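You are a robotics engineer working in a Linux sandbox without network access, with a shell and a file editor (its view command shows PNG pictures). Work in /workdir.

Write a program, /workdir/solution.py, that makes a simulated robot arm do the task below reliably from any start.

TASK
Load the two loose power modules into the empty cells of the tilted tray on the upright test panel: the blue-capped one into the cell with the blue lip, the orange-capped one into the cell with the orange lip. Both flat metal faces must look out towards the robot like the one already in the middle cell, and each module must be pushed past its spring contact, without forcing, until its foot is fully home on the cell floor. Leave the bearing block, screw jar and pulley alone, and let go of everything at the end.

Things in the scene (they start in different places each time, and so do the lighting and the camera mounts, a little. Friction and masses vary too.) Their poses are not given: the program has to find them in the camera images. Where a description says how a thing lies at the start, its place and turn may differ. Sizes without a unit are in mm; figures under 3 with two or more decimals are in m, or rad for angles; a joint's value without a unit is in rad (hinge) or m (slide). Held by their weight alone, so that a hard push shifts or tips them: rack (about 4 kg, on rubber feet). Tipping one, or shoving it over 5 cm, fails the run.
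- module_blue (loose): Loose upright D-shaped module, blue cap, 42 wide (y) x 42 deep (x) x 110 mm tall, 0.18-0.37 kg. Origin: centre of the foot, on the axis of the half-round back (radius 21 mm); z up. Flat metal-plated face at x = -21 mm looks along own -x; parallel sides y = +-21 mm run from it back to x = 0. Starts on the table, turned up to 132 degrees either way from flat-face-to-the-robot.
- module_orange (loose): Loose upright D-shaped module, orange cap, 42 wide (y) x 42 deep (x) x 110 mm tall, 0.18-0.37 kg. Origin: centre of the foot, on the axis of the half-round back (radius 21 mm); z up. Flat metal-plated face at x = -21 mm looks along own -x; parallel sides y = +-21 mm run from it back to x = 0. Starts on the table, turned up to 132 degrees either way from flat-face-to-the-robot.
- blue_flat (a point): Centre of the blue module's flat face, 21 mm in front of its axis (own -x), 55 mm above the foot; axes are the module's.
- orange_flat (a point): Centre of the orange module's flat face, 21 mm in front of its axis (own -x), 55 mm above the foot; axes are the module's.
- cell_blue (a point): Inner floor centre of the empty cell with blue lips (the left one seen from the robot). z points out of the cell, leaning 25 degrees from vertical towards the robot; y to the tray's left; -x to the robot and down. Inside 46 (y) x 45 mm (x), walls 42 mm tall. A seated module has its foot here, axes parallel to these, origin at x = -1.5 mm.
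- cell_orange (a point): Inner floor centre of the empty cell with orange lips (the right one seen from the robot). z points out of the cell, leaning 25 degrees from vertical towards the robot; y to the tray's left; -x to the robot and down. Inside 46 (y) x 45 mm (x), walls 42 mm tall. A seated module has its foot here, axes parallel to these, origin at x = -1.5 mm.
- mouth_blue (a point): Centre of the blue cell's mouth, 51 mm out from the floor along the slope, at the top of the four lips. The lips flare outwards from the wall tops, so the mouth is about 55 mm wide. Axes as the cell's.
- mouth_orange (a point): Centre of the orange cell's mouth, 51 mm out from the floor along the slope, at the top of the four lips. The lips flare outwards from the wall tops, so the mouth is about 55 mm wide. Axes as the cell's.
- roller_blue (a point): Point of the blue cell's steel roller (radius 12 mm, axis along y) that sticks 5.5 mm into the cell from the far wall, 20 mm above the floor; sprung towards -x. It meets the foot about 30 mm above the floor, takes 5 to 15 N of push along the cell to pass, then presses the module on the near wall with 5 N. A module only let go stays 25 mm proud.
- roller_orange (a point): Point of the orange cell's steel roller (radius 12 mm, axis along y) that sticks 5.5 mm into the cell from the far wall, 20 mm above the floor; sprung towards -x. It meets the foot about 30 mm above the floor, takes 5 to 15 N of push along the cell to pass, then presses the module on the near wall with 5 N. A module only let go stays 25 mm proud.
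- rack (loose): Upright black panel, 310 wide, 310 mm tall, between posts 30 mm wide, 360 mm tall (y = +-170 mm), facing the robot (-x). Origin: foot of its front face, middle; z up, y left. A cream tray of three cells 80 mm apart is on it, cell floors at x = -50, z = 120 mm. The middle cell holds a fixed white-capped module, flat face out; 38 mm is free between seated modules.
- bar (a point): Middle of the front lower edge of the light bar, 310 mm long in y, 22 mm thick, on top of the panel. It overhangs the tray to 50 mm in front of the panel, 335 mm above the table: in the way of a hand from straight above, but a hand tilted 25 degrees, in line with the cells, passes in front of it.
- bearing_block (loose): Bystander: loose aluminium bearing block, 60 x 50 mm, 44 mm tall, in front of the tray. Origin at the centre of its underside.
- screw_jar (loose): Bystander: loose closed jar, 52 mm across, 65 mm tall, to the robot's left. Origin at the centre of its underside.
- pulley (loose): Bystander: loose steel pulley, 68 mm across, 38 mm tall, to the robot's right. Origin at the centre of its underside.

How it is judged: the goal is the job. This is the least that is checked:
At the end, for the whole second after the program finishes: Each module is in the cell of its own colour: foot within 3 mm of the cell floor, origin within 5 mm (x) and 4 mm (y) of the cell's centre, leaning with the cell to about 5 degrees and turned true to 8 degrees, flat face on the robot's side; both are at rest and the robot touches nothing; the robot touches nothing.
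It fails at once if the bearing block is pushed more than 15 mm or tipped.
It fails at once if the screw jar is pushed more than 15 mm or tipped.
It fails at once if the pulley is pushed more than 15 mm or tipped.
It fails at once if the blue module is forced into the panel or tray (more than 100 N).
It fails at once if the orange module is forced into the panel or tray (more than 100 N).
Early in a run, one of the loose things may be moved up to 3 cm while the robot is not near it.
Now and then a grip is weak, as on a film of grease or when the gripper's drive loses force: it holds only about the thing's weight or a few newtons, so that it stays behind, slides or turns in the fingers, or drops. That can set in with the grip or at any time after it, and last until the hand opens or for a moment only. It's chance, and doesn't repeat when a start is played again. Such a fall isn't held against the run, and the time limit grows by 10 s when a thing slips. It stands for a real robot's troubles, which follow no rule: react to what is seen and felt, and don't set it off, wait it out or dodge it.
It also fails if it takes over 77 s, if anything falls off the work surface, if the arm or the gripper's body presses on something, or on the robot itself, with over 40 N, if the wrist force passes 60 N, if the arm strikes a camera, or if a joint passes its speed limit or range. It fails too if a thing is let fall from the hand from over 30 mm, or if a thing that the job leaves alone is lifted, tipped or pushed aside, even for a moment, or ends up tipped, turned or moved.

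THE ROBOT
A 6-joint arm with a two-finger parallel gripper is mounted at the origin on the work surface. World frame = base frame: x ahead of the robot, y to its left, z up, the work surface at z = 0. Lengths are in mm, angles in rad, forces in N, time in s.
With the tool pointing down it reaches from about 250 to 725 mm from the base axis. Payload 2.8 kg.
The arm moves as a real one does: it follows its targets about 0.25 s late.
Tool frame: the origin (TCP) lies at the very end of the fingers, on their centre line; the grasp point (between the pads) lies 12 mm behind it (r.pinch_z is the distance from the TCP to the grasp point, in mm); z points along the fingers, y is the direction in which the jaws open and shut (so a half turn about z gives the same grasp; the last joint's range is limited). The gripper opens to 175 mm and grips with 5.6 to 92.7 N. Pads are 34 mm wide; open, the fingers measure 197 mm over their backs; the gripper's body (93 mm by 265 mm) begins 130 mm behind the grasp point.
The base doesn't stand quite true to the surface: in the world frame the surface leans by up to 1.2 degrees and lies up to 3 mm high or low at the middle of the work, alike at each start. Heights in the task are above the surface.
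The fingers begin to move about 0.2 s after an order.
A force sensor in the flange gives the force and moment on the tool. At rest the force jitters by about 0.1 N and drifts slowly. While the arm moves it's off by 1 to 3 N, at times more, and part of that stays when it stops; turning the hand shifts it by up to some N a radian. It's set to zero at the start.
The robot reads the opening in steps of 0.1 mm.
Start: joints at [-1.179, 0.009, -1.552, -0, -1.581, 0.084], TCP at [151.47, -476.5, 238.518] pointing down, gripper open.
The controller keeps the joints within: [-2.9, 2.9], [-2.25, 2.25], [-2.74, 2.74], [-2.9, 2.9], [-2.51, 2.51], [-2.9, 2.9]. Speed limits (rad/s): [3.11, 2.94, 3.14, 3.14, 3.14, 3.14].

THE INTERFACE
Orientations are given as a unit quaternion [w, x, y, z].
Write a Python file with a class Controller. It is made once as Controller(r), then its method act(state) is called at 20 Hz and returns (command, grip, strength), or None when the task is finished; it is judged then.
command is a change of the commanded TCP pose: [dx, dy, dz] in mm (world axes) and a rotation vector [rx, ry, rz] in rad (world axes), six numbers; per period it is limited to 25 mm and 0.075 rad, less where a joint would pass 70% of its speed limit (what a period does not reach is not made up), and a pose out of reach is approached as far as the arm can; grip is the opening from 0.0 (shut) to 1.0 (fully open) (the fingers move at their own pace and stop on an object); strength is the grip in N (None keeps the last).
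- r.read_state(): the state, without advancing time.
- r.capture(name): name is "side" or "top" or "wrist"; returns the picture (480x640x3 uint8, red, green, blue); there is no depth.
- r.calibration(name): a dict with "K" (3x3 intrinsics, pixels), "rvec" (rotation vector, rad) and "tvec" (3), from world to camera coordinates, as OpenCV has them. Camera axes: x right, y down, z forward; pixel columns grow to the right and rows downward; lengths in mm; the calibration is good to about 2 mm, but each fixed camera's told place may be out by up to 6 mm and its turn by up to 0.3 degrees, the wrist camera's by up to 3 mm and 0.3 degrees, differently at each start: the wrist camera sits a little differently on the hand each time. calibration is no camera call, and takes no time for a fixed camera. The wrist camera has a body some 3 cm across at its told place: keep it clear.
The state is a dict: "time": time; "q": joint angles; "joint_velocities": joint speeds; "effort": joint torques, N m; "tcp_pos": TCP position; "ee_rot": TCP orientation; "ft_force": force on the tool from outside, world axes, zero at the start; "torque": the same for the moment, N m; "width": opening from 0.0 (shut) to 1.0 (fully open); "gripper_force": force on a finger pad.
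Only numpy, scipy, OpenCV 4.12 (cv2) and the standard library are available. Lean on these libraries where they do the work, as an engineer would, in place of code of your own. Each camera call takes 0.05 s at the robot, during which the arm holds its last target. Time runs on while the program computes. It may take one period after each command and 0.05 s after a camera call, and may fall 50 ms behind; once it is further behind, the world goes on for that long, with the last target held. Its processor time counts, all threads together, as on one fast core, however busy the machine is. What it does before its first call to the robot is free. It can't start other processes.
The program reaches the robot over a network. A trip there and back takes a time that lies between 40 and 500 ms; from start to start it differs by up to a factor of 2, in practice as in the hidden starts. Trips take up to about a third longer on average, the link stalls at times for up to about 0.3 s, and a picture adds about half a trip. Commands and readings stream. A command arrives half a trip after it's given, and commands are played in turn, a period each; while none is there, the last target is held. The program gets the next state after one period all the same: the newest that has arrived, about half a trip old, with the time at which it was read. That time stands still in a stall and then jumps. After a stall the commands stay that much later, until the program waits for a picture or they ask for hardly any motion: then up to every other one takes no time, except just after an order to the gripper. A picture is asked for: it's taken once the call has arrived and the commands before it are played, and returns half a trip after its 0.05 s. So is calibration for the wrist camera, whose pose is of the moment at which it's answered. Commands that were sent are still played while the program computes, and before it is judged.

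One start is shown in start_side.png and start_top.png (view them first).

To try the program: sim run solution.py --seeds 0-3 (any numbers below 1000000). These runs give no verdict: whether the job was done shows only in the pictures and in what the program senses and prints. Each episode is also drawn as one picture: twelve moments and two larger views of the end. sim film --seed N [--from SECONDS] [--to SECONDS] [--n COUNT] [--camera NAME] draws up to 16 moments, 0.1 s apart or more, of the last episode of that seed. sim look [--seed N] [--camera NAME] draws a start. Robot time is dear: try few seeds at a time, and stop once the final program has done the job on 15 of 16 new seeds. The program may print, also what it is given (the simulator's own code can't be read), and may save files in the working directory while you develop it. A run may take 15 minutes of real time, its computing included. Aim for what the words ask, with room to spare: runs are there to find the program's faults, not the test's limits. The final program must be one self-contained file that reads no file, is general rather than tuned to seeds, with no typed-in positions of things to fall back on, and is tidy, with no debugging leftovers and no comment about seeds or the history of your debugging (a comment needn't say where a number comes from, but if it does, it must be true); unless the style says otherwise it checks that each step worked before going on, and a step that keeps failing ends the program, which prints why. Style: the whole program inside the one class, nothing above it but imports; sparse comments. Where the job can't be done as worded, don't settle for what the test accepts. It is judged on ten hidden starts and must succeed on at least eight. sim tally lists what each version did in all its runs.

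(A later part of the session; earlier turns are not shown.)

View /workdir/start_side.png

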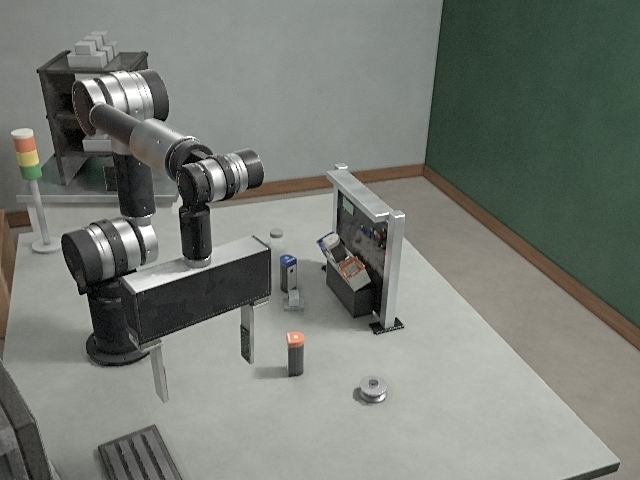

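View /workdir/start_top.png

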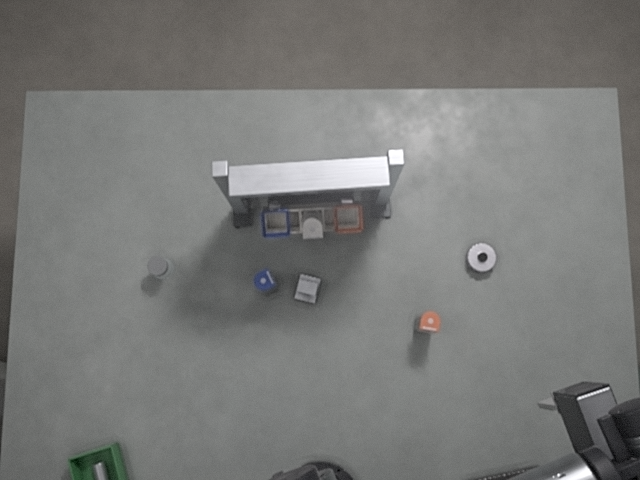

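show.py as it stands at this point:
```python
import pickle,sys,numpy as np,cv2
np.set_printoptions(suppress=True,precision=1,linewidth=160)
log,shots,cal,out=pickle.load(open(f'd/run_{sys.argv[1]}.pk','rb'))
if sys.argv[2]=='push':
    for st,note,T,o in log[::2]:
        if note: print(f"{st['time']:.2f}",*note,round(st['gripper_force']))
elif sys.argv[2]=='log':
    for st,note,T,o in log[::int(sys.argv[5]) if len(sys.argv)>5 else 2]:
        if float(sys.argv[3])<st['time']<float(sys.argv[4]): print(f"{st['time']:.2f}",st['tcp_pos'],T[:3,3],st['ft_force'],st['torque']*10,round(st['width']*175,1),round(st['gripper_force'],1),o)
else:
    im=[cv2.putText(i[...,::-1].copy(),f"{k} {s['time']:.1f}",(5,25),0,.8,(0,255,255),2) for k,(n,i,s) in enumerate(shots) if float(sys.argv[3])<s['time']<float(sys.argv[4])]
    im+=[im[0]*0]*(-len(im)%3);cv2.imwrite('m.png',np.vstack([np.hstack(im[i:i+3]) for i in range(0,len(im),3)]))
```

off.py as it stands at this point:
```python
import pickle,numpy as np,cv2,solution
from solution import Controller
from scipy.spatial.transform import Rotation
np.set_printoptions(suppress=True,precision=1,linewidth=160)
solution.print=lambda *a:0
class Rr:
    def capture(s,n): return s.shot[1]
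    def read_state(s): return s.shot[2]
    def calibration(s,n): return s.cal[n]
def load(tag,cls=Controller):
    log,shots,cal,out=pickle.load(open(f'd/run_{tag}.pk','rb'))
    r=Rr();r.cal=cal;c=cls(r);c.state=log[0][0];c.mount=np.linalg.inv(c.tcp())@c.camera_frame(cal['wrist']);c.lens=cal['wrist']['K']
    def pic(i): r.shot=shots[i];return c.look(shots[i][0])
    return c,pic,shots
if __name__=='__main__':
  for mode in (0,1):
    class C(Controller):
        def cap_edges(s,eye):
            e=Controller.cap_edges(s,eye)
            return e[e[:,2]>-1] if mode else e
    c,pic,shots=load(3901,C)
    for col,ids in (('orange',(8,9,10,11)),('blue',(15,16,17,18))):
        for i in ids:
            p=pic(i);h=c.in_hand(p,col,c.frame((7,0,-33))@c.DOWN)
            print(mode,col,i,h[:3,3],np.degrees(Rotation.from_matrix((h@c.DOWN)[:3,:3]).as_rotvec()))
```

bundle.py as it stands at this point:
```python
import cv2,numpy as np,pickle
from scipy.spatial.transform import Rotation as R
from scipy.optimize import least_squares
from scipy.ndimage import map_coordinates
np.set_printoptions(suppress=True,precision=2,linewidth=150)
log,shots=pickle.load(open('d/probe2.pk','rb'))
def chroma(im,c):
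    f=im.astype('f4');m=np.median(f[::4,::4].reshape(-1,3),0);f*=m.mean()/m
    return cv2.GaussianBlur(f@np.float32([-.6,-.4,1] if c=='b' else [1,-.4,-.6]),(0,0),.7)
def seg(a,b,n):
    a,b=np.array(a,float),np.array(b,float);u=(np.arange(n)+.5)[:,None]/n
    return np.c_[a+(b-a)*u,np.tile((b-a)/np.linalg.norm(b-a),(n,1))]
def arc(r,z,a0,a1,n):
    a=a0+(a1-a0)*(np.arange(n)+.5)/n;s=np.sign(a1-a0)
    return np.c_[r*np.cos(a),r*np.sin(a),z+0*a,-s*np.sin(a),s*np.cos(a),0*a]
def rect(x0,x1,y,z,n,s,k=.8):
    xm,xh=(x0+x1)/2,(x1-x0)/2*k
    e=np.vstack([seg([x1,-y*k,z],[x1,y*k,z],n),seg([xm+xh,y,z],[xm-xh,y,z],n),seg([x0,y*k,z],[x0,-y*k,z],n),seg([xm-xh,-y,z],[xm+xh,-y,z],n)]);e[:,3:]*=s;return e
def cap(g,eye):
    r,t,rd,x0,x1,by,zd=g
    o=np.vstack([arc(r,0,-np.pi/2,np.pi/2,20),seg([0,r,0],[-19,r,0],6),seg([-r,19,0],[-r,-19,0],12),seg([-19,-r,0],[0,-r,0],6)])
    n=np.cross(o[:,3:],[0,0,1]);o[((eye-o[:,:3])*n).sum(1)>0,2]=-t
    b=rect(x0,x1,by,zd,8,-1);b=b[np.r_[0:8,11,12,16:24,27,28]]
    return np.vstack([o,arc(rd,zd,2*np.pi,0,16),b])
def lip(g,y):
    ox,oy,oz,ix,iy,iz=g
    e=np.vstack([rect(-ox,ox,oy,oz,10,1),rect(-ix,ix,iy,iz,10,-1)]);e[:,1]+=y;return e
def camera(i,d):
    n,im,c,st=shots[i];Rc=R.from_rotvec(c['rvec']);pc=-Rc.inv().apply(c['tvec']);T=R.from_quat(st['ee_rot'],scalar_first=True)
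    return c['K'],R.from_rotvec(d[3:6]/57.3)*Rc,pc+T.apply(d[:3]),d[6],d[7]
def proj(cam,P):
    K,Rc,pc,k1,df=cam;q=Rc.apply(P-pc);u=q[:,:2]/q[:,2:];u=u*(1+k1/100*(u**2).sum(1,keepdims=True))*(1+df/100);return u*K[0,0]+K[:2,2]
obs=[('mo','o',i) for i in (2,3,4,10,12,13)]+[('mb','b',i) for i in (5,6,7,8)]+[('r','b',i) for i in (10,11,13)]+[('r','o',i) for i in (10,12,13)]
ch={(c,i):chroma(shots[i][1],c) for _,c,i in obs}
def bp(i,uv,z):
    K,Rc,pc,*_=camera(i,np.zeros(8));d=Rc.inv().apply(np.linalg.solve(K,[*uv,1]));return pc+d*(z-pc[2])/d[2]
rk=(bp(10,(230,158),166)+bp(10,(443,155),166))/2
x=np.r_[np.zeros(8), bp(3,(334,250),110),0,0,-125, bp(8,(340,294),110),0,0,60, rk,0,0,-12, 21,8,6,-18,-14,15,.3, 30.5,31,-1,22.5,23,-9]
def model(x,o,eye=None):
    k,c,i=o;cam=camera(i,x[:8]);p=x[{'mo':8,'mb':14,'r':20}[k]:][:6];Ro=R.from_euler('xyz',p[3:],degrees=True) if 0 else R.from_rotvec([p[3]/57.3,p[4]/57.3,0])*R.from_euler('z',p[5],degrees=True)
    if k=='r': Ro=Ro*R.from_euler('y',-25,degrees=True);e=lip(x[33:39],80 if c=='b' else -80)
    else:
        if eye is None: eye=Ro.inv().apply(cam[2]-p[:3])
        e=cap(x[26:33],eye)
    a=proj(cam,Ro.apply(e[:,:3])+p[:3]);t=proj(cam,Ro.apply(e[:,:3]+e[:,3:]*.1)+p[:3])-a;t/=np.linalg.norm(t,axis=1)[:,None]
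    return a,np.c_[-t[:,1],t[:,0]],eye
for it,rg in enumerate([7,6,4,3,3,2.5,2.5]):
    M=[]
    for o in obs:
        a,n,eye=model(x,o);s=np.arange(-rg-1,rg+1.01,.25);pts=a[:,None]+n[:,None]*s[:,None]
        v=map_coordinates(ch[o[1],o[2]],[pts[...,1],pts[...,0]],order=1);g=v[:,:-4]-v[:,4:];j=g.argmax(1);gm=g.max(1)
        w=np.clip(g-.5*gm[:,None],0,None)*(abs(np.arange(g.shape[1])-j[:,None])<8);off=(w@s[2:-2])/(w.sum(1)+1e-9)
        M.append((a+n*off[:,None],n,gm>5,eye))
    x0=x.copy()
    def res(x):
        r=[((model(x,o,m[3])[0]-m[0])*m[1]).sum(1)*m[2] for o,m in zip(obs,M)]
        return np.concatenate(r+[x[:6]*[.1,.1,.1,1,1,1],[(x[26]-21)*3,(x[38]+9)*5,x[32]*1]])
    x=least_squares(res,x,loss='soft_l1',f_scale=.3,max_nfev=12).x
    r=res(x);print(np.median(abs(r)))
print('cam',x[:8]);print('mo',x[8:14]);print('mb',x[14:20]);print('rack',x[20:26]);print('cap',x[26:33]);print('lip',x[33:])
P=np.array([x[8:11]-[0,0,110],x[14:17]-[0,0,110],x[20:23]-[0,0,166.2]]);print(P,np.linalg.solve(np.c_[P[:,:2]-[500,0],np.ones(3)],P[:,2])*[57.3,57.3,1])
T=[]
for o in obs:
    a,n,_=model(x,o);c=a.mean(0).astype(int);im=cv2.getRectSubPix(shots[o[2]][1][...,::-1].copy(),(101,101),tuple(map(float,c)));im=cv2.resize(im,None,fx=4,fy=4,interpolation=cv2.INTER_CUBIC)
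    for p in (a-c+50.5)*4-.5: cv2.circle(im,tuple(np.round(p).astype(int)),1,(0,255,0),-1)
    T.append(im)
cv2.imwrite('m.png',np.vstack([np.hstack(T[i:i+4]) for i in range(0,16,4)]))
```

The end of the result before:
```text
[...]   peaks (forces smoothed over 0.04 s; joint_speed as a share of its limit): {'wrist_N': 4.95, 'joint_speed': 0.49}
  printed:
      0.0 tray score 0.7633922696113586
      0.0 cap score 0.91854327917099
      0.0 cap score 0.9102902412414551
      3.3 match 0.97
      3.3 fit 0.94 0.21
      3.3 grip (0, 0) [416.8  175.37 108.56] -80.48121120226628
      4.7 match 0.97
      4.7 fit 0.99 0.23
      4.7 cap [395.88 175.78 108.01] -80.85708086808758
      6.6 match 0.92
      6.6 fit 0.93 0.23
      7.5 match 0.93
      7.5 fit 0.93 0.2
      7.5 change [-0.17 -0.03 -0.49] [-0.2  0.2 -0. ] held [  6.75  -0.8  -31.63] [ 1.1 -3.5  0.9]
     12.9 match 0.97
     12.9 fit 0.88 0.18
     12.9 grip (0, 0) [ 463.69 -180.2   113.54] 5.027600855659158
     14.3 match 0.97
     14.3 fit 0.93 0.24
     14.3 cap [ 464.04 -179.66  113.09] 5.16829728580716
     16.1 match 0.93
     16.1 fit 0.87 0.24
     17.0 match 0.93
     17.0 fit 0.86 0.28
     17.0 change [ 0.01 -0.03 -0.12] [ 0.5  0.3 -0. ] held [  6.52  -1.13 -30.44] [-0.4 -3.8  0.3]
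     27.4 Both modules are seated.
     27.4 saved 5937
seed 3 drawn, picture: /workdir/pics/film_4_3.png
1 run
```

```bash
cd /workdir; python3 show.py 5937 im 8 51; python3 show.py 5937 log 7.4 9.5 1;
```

View /workdir/m.png

```text
7.43 [394.7 182.5  85.8] [394.8 182.7  87. ] [-0.  -0.2 -3.7] [ 0.1 -0.  -0.1] 41.8 49.9 0.0
7.48 [394.7 182.5  86.2] [394.8 182.7  90.1] [-0.3 -0.5 -3.7] [0.2 0.1 0. ] 41.8 49.9 0.0
7.66 [394.7 182.5  86.9] [394.8 182.7  96.2] [-0.1 -0.6 -3.7] [ 0.1 -0.1  0.1] 41.8 49.9 0.0
7.70 [394.7 182.5  87. ] [394.8 182.7 105.4] [-0.  -0.6 -3.6] [ 0.2 -0.2 -0. ] 41.8 49.9 0.0
7.76 [394.6 182.5  87.2] [394.8 182.7 117.6] [-0.1 -0.4 -4.1] [ 0.4 -0.2  0. ] 41.8 49.9 0.0
7.81 [394.4 182.4  88. ] [394.8 182.7 132.9] [-0.3 -1.3 -4.5] [ 0.2 -0.  -0.1] 41.8 49.9 0.0
7.86 [394.2 182.2  90. ] [394.8 182.7 148.2] [-0.5 -1.1 -5.1] [ 0.1  0.1 -0. ] 41.8 49.9 0.0
7.91 [394.  182.1  93.8] [394.8 182.7 163.5] [-0.8 -0.6 -5.2] [-0.   0.1 -0. ] 41.8 49.9 0.0
7.96 [394.  182.1 100. ] [394.8 182.7 178.8] [-0.6 -0.4 -5.2] [0.  0.2 0.1] 41.8 49.9 0.0
8.01 [394.2 182.2 108.5] [394.8 182.7 194.1] [-0.  -0.7 -5. ] [0.  0.1 0.1] 41.8 49.9 0.0
8.06 [394.6 182.5 118.9] [394.8 182.7 209.4] [ 0.5 -0.9 -5. ] [ 0.1 -0.  -0. ] 41.8 49.9 0.0
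8.11 [395.1 182.7 130.8] [394.8 182.7 221.6] [ 0.5 -1.  -3. ] [ 0.1 -0.1 -0. ] 41.8 49.9 0.0
8.15 [395.4 182.9 141.6] [394.8 182.7 230.8] [ 0.1 -0.6 -3.7] [ 0.2 -0.2 -0.1] 41.8 49.9 0.0
8.21 [395.8 183.2 157.6] [394.8 182.7 236.9] [-1.8 -1.  -4.9] [ 0.2 -0.2 -0.1] 41.8 49.9 0.0
8.26 [396.1 183.4 171.7] [394.8 182.7 240. ] [-2.1  0.9 -3. ] [ 0.1 -0.1  0.1] 41.8 49.9 0.0
8.30 [396.4 183.5 183.3] [395.7 181.6 240. ] [-1.3  0.2 -0.6] [ 0.1 -0.  -0.1] 41.8 49.9 84.0
8.36 [396.7 183.7 198.4] [397.5 179.4 240. ] [ 1.  -0.4 -1.7] [ 0.2 -0.1 -0. ] 41.8 49.9 84.0
8.41 [396.8 183.7 209.7] [400.2 176.2 240. ] [-0.1 -1.5 -1.3] [ 0.  -0.2 -0. ] 41.8 49.9 84.0
8.45 [396.8 183.7 217.4] [403.9 171.9 240. ] [ 0.2 -0.6 -1.3] [ 0.   0.1 -0.1] 41.8 49.9 84.0
8.50 [396.7 183.7 224.7] [408.4 166.5 240. ] [ 0.4 -0.6 -1.1] [ 0.1  0.1 -0.1] 41.8 49.9 84.0
8.56 [396.7 183.4 230.4] [413.  161.1 239.9] [ 1.4  0.6 -2.7] [ 1.1 -0.1 -0.2] 42.1 3.7 84.0
8.61 [397.3 182.3 234.1] [417.6 155.7 239.9] [-0.1  0.5 -0.6] [ 0.7  0.7 -0.1] 48.8 0.0 84.0
8.65 [398.5 180.7 236.7] [422.1 150.3 239.9] [-0.3  1.3  0.7] [ 0.8  0.7 -0.1] 57.4 0.0 84.0
8.70 [400.7 178.  239. ] [426.7 144.8 239.9] [-0.7  0.8  0.2] [ 0.6  0.8 -0.2] 69.3 0.0 84.0
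8.76 [404.1 173.9 240.7] [431.2 139.4 239.9] [-0.7  0.8 -0.4] [ 0.4  0.4 -0.2] 79.6 0.0 84.0
8.81 [407.6 169.7 241.5] [435.8 134.  239.9] [-0.8 -0.3  0.4] [ 0.5  0.4 -0. ] 82.4 0.0 84.0
8.85 [410.7 165.9 241.9] [440.3 128.6 239.9] [-1.1  0.6 -0.5] [0.2 0.4 0. ] 83.4 0.0 84.0
8.91 [415.4 160.3 242.2] [444.9 123.2 239.8] [-0.2 -0.5 -1.1] [ 0.3  0.3 -0.2] 83.8 0.0 84.0
8.96 [419.6 155.3 242.4] [449.5 117.8 239.8] [ 1.1  0.1 -0.7] [ 0.1  0.1 -0.1] 84.0 0.0 84.0
9.01 [423.8 150.1 242.6] [454.  112.4 239.8] [ 0.7 -0.4 -0.9] [ 0.2  0.1 -0. ] 84.0 0.0 84.0
9.06 [428.1 144.8 242.7] [458.6 107.  239.8] [ 0.2  1.7 -0.8] [ 0.2  0.1 -0.1] 84.0 0.0 84.0
9.11 [432.3 139.5 242.8] [463.1 101.6 239.8] [ 0.9  0.4 -1.2] [-0.   0.1 -0.2] 84.0 0.0 84.0
9.15 [435.9 135.  242.8] [467.7  96.2 239.8] [ 0.5  0.1 -0.6] [ 0.1  0.1 -0.2] 84.0 0.0 84.0
9.20 [440.2 129.6 242.8] [472.3  90.8 239.8] [-0.7  0.4  0. ] [0.  0.2 0. ] 84.0 0.0 84.0
9.26 [445.2 123.2 242.9] [476.8  85.4 239.7] [-1.7  0.7 -0.5] [ 0.1  0.4 -0. ] 84.0 0.0 84.0
9.31 [449.6 117.8 242.9] [481.4  80.  239.7] [-2.  -1.3  0.6] [ 0.2  0.2 -0. ] 84.0 0.0 84.0
9.36 [453.9 112.4 242.9] [485.9  74.6 239.7] [-2.1  0.5  0.5] [ 0.1  0.3 -0. ] 84.0 0.0 84.0
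9.40 [457.6 107.8 242.9] [490.5  69.2 239.7] [-1.7  0.2  0.3] [-0.   0.1  0. ] 84.0 0.0 84.0
9.46 [462.7 101.5 242.9] [495.   63.7 239.7] [-1.6 -0.3 -0.1] [ 0.   0.3 -0.1] 84.0 0.0 84.0
```

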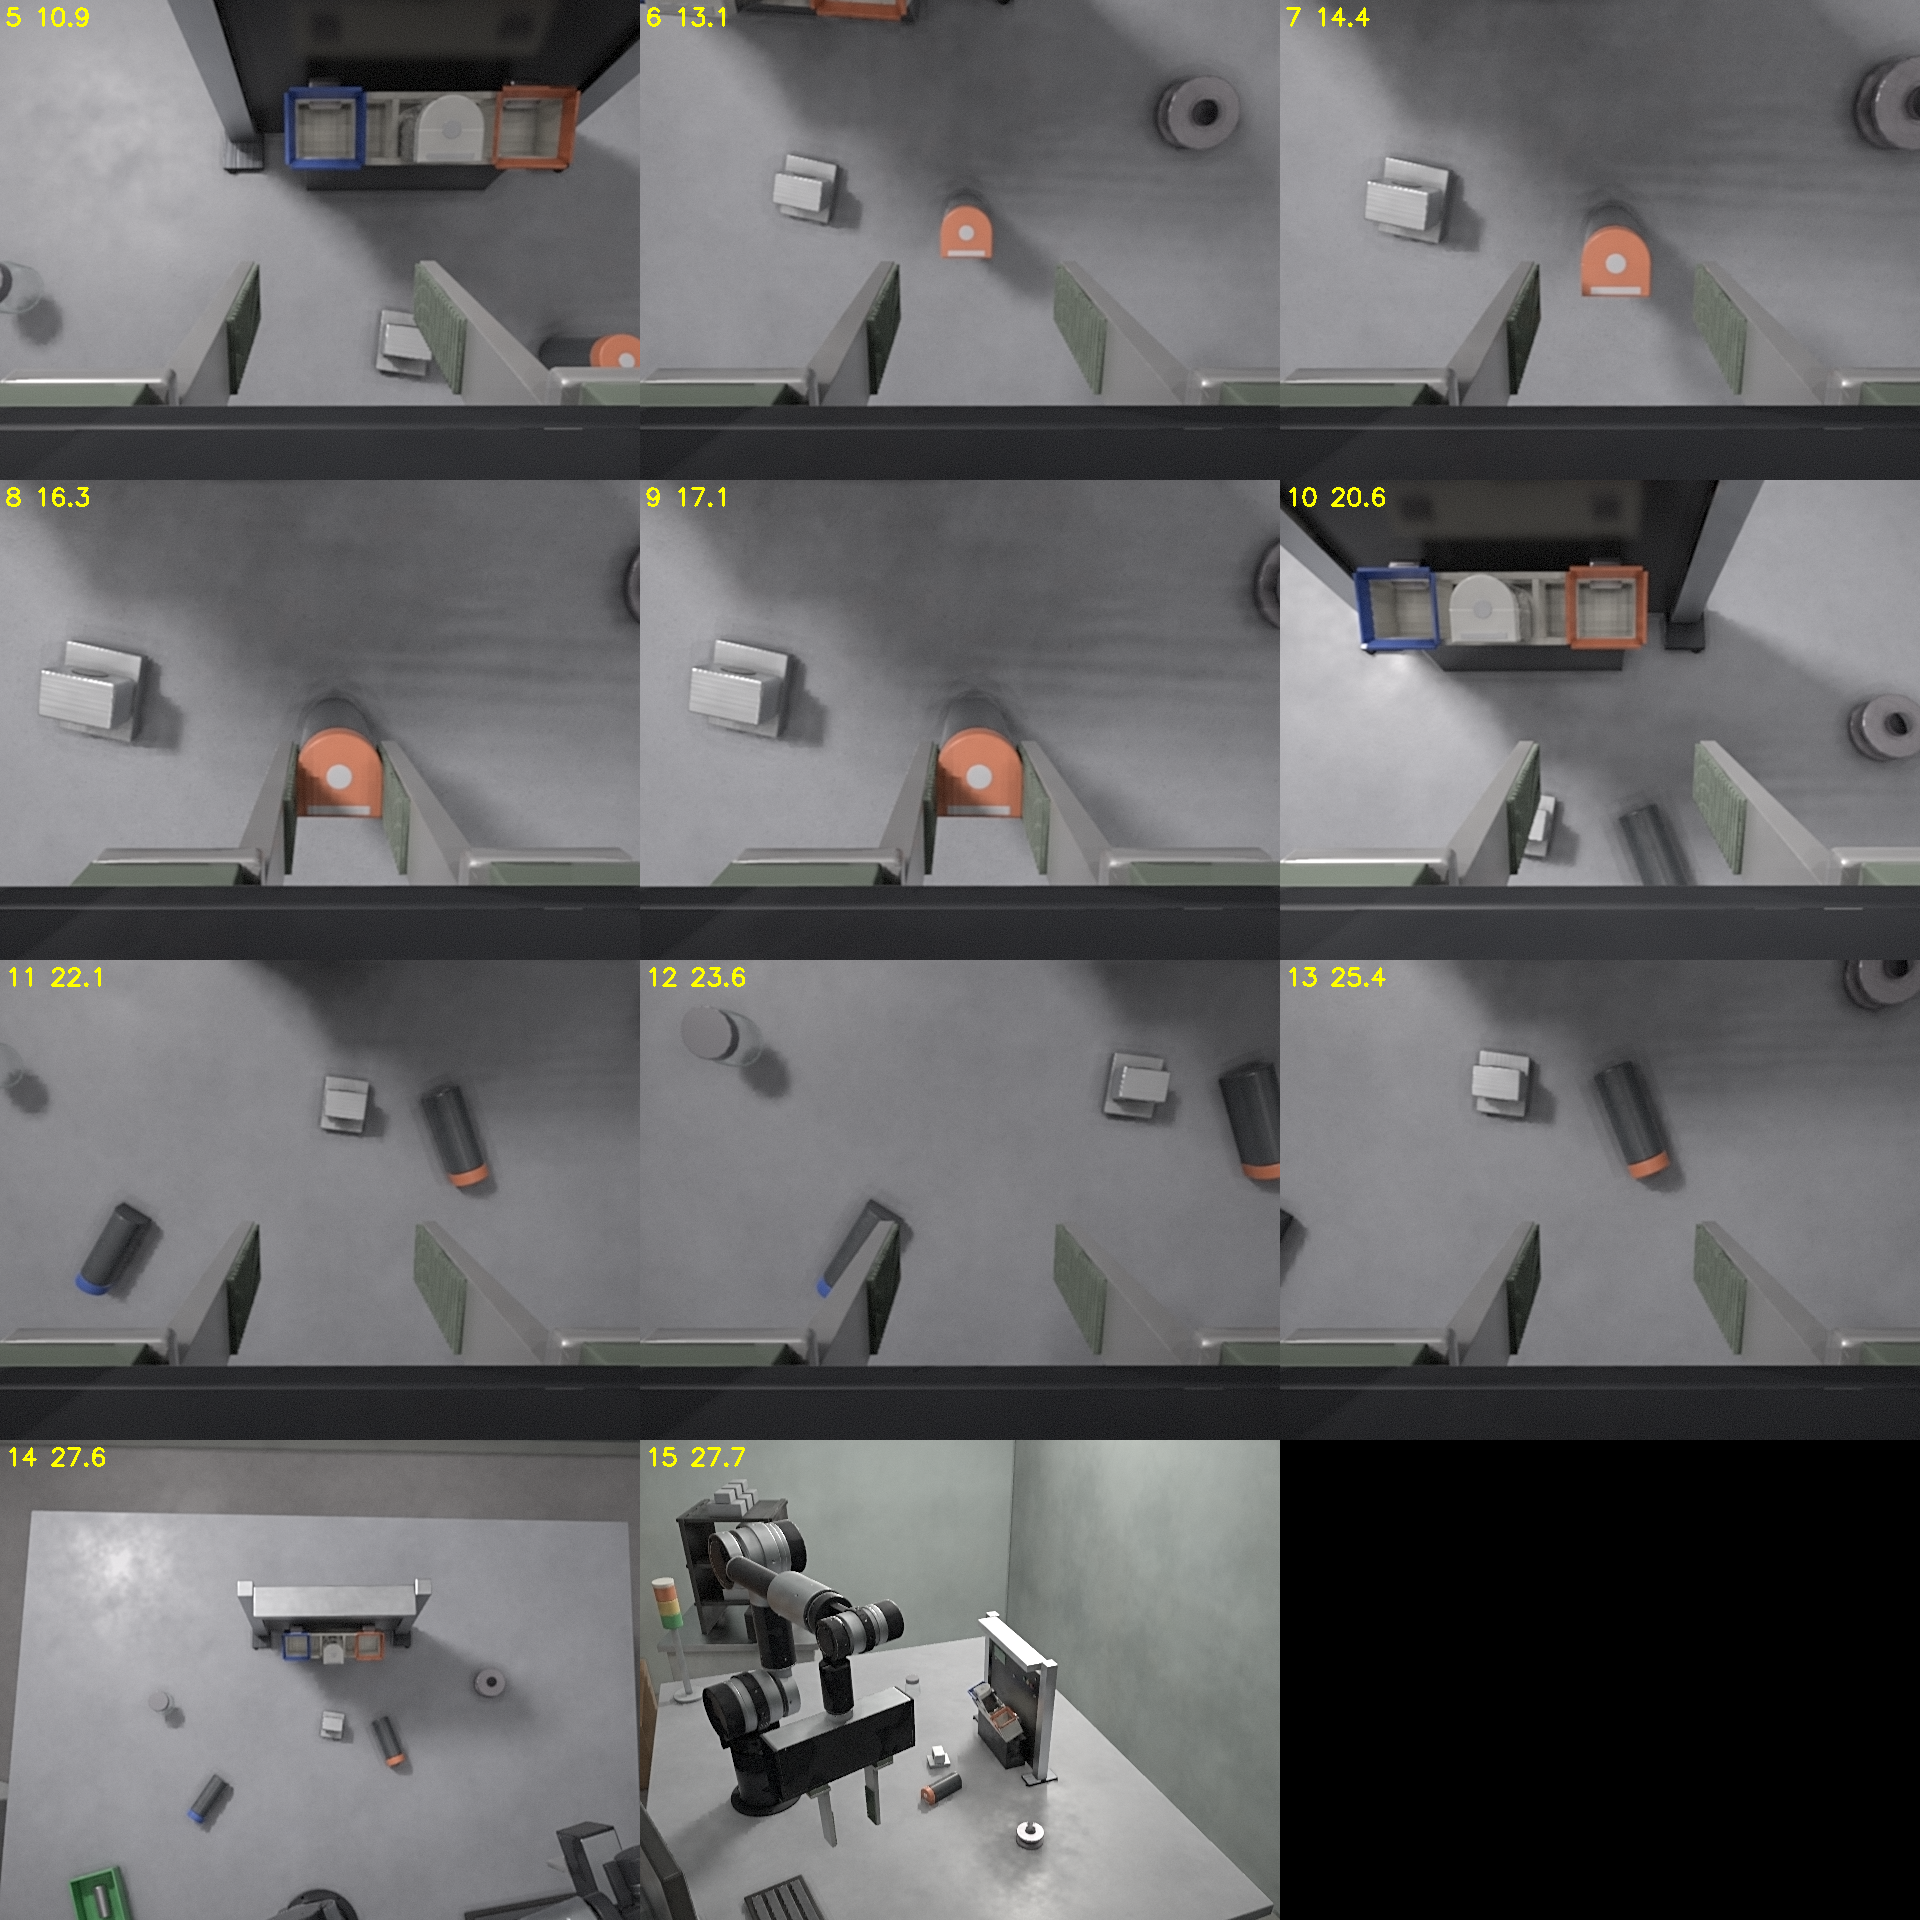

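```bash
cd /workdir; for g in 1 2.2; do sed -e "s/f=im.astype('f4');/f=(im.astype('f4')\/160)**$g*160;/" -e "s/o\[((eye-o\[:,:3\])\*n).sum(1)>0,2\]=-t/o=o[((eye-o[:,:3])*n).sum(1)<15]/" -e "s/x\[32\]\*1\]/x[32]*.1]/" bundle.py > b2.py; echo gamma $g; python3 b2.py | tail -10; done
cat > off2.py <<'E'
from off import *
for gam in (1,2.2):
  for mode in (0,1):
    class C(Controller):
        def cap_edges(s,eye):
            e=Controller.cap_edges(s,eye)
            return e[e[:,2]>-1] if mode else e
    for tag,sets in ((3901,(('orange',(7,8,10,11)),('blue',(14,15,17,18)))),(5937,(('orange',(7,8)),('blue',(2,3))))):
      c,pic,shots=load(tag,C)
      for k in range(len(shots)): shots[k]=(shots[k][0],(shots[k][1]/160.)**gam*160,shots[k][2])
      for col,ids in sets:
        for i in ids:
            p=pic(i);hov=i==ids[0];g=p['hand']@c.frame((7,0,25 if hov else -33))@c.DOWN
            h=c.find_cap(p,col,g,30,10,(10,10,15,8,8,5))
            if h is None: print('none');continue
            h=np.linalg.inv(p['hand'])@h
            print(gam,mode,tag,col,i,h[:3,3]-[0,0,58*hov],np.degrees(Rotation.from_matrix((h@c.DOWN)[:3,:3]).as_rotvec()))
E
python3 off2.py; python3 -c "
import pickle,cv2,numpy as np
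s=pickle.load(open('d/run_3901.pk','rb'))[1];t=pickle.load(open('d/run_5937.pk','rb'))[1]
im=[cv2.resize(x[1][200:360,270:410,::-1],None,fx=4,fy=4,interpolation=2) for x in (s[8],s[15],t[8],s[10],s[17],s[18])]
cv2.imwrite('m.png',np.vstack([np.hstack(im[:3]),np.hstack(im[3:])]))"
```

View /workdir/m.png

```text
gamma 1
0.2836510036968892
0.23996929068127032
gamma 2.2
1 0 3901 orange 7 [  6.1   0.1 -30.7] [ 2.8 -6.4  0.4]
1 0 3901 orange 8 [  6.6  -0.2 -31.9] [ 0.5 -3.6  0.5]
1 0 3901 orange 10 [  7.5  -0.4 -33.8] [ 0.9 -3.   0.2]
1 0 3901 orange 11 [  7.3  -0.3 -33.6] [ 0.1 -2.1  0.3]
1 0 3901 blue 14 [  5.8  -0.3 -29.2] [-0.5 -5.4 -0.5]
1 0 3901 blue 15 [  6.   -0.1 -30.4] [ 0.1 -4.3  0.1]
1 0 3901 blue 17 [  6.4  -0.1 -31.2] [ 1.7 -4.4  0.4]
1 0 3901 blue 18 [  6.3  -0.1 -31. ] [ 0.6 -4.1  0.2]
1 0 5937 orange 7 [  7.3  -0.6 -31.1] [ 2.9 -4.7  0.4]
1 0 5937 orange 8 [  6.5  -1.2 -30.5] [-1.  -3.5  0.2]
1 0 5937 blue 2 [  3.1  21.  -30.3] [ 1.  -4.8  0.9]
1 0 5937 blue 3 [  6.9  -0.8 -32.1] [ 1.3 -3.3  0.9]
1 1 3901 orange 7 [  5.3   0.2 -27.9] [ 0.6 -8.9  0.2]
1 1 3901 orange 8 [  6.2  -0.2 -30.9] [-0.3 -4.7  0.4]
1 1 3901 orange 10 [  6.6  -0.2 -31.7] [-0.2 -3.1  0.2]
1 1 3901 orange 11 [  6.9  -0.2 -32.5] [-0.3 -2.7  0.3]
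1 1 3901 blue 14 [  5.6  -0.2 -28.4] [-1.1 -6.1 -0.5]
1 1 3901 blue 15 [  5.7   0.  -29.5] [ 0.4 -5.2  0.4]
1 1 3901 blue 17 [  5.8  -0.  -29.8] [ 0.6 -4.7  0.2]
1 1 3901 blue 18 [  5.9  -0.  -29.9] [ 0.2 -4.9  0.2]
1 1 5937 orange 7 [  6.5  -0.6 -28.6] [ 0.1 -5.7  0.1]
1 1 5937 orange 8 [  5.8  -1.  -29. ] [-1.4 -4.   0.4]
1 1 5937 blue 2 [  3.3  21.  -30.9] [ 2.  -5.5  1.1]
1 1 5937 blue 3 [  6.5  -0.8 -30.9] [ 0.4 -4.3  0.7]
2.2 0 3901 orange 7 [  8.   -0.1 -35.1] [ 15.4 -12.1   1.8]
2.2 0 3901 orange 8 [ 10.1   0.2 -38.9] [16.7 -7.8  4.2]
none
2.2 0 3901 orange 11 [  5.1   0.  -28.1] [ 0.6 -5.6  0.3]
2.2 0 3901 blue 14 [  7.1  -0.9 -33.4] [-12.7  17.9   2.9]
2.2 0 3901 blue 15 [  4.5  -0.1 -28.2] [ 4.8 -5.4  2. ]
none
2.2 0 3901 blue 18 [  4.7  -0.  -28.1] [-1.6 -5.8 -0.9]
2.2 0 5937 orange 7 [  6.4  -0.5 -29. ] [ 8.6 -4.9  1.2]
2.2 0 5937 orange 8 [  4.3  -0.7 -25.2] [ 5.1 -6.4  0.6]
2.2 0 5937 blue 2 [  0.9  21.7 -25.1] [ 7.9 -6.3  2.1]
none
2.2 1 3901 orange 7 [  3.6   0.2 -23.8] [ 3.7 -6.5 -0.1]
2.2 1 3901 orange 8 [  4.1   0.2 -25.9] [ 4.2 -6.9  0.9]
2.2 1 3901 orange 10 [  4.3   0.1 -26.3] [-0.3 -7.6  0. ]
2.2 1 3901 orange 11 [  4.6   0.1 -26.7] [-0.  -7.1  0.2]
2.2 1 3901 blue 14 [  5.   -0.6 -29.4] [ 5.6 -3.   1.5]
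none
none
2.2 1 3901 blue 18 [  3.4   0.2 -25. ] [-1.5 -7.8 -0.6]
2.2 1 5937 orange 7 [  5.4  -0.5 -26.3] [ 6.1 -3.4 -0.2]
2.2 1 5937 orange 8 [  2.5  -0.6 -20.7] [  0.6 -11.    0.5]
2.2 1 5937 blue 2 [  0.1  22.3 -22.2] [ 9.2 -9.7  3.2]
none
Traceback (most recent call last):
  File "/workdir/b2.py", line 58, in <module>
    x=least_squares(res,x,loss='soft_l1',f_scale=.3,max_nfev=12).x
      ~~~~~~~~~~~~~^^^^^^^^^^^^^^^^^^^^^^^^^^^^^^^^^^^^^^^^^^^^^
  File "/workdir/b2.py", line 56, in res
    r=[((model(x,o,m[3])[0]-m[0])*m[1]).sum(1)*m[2] for o,m in zip(obs,M)]
         ~~~~~~~~~~~~~~~~~~^~~~~
ValueError: operands could not be broadcast together with shapes (60,2) (59,2) 
Traceback (most recent call last):
  File "/workdir/b2.py", line 58, in <module>
    x=least_squares(res,x,loss='soft_l1',f_scale=.3,max_nfev=12).x
      ~~~~~~~~~~~~~^^^^^^^^^^^^^^^^^^^^^^^^^^^^^^^^^^^^^^^^^^^^^
  File "/workdir/b2.py", line 56, in res
    r=[((model(x,o,m[3])[0]-m[0])*m[1]).sum(1)*m[2] for o,m in zip(obs,M)]
         ~~~~~~~~~~~~~~~~~~^~~~~
ValueError: operands could not be broadcast together with shapes (68,2) (69,2)
```

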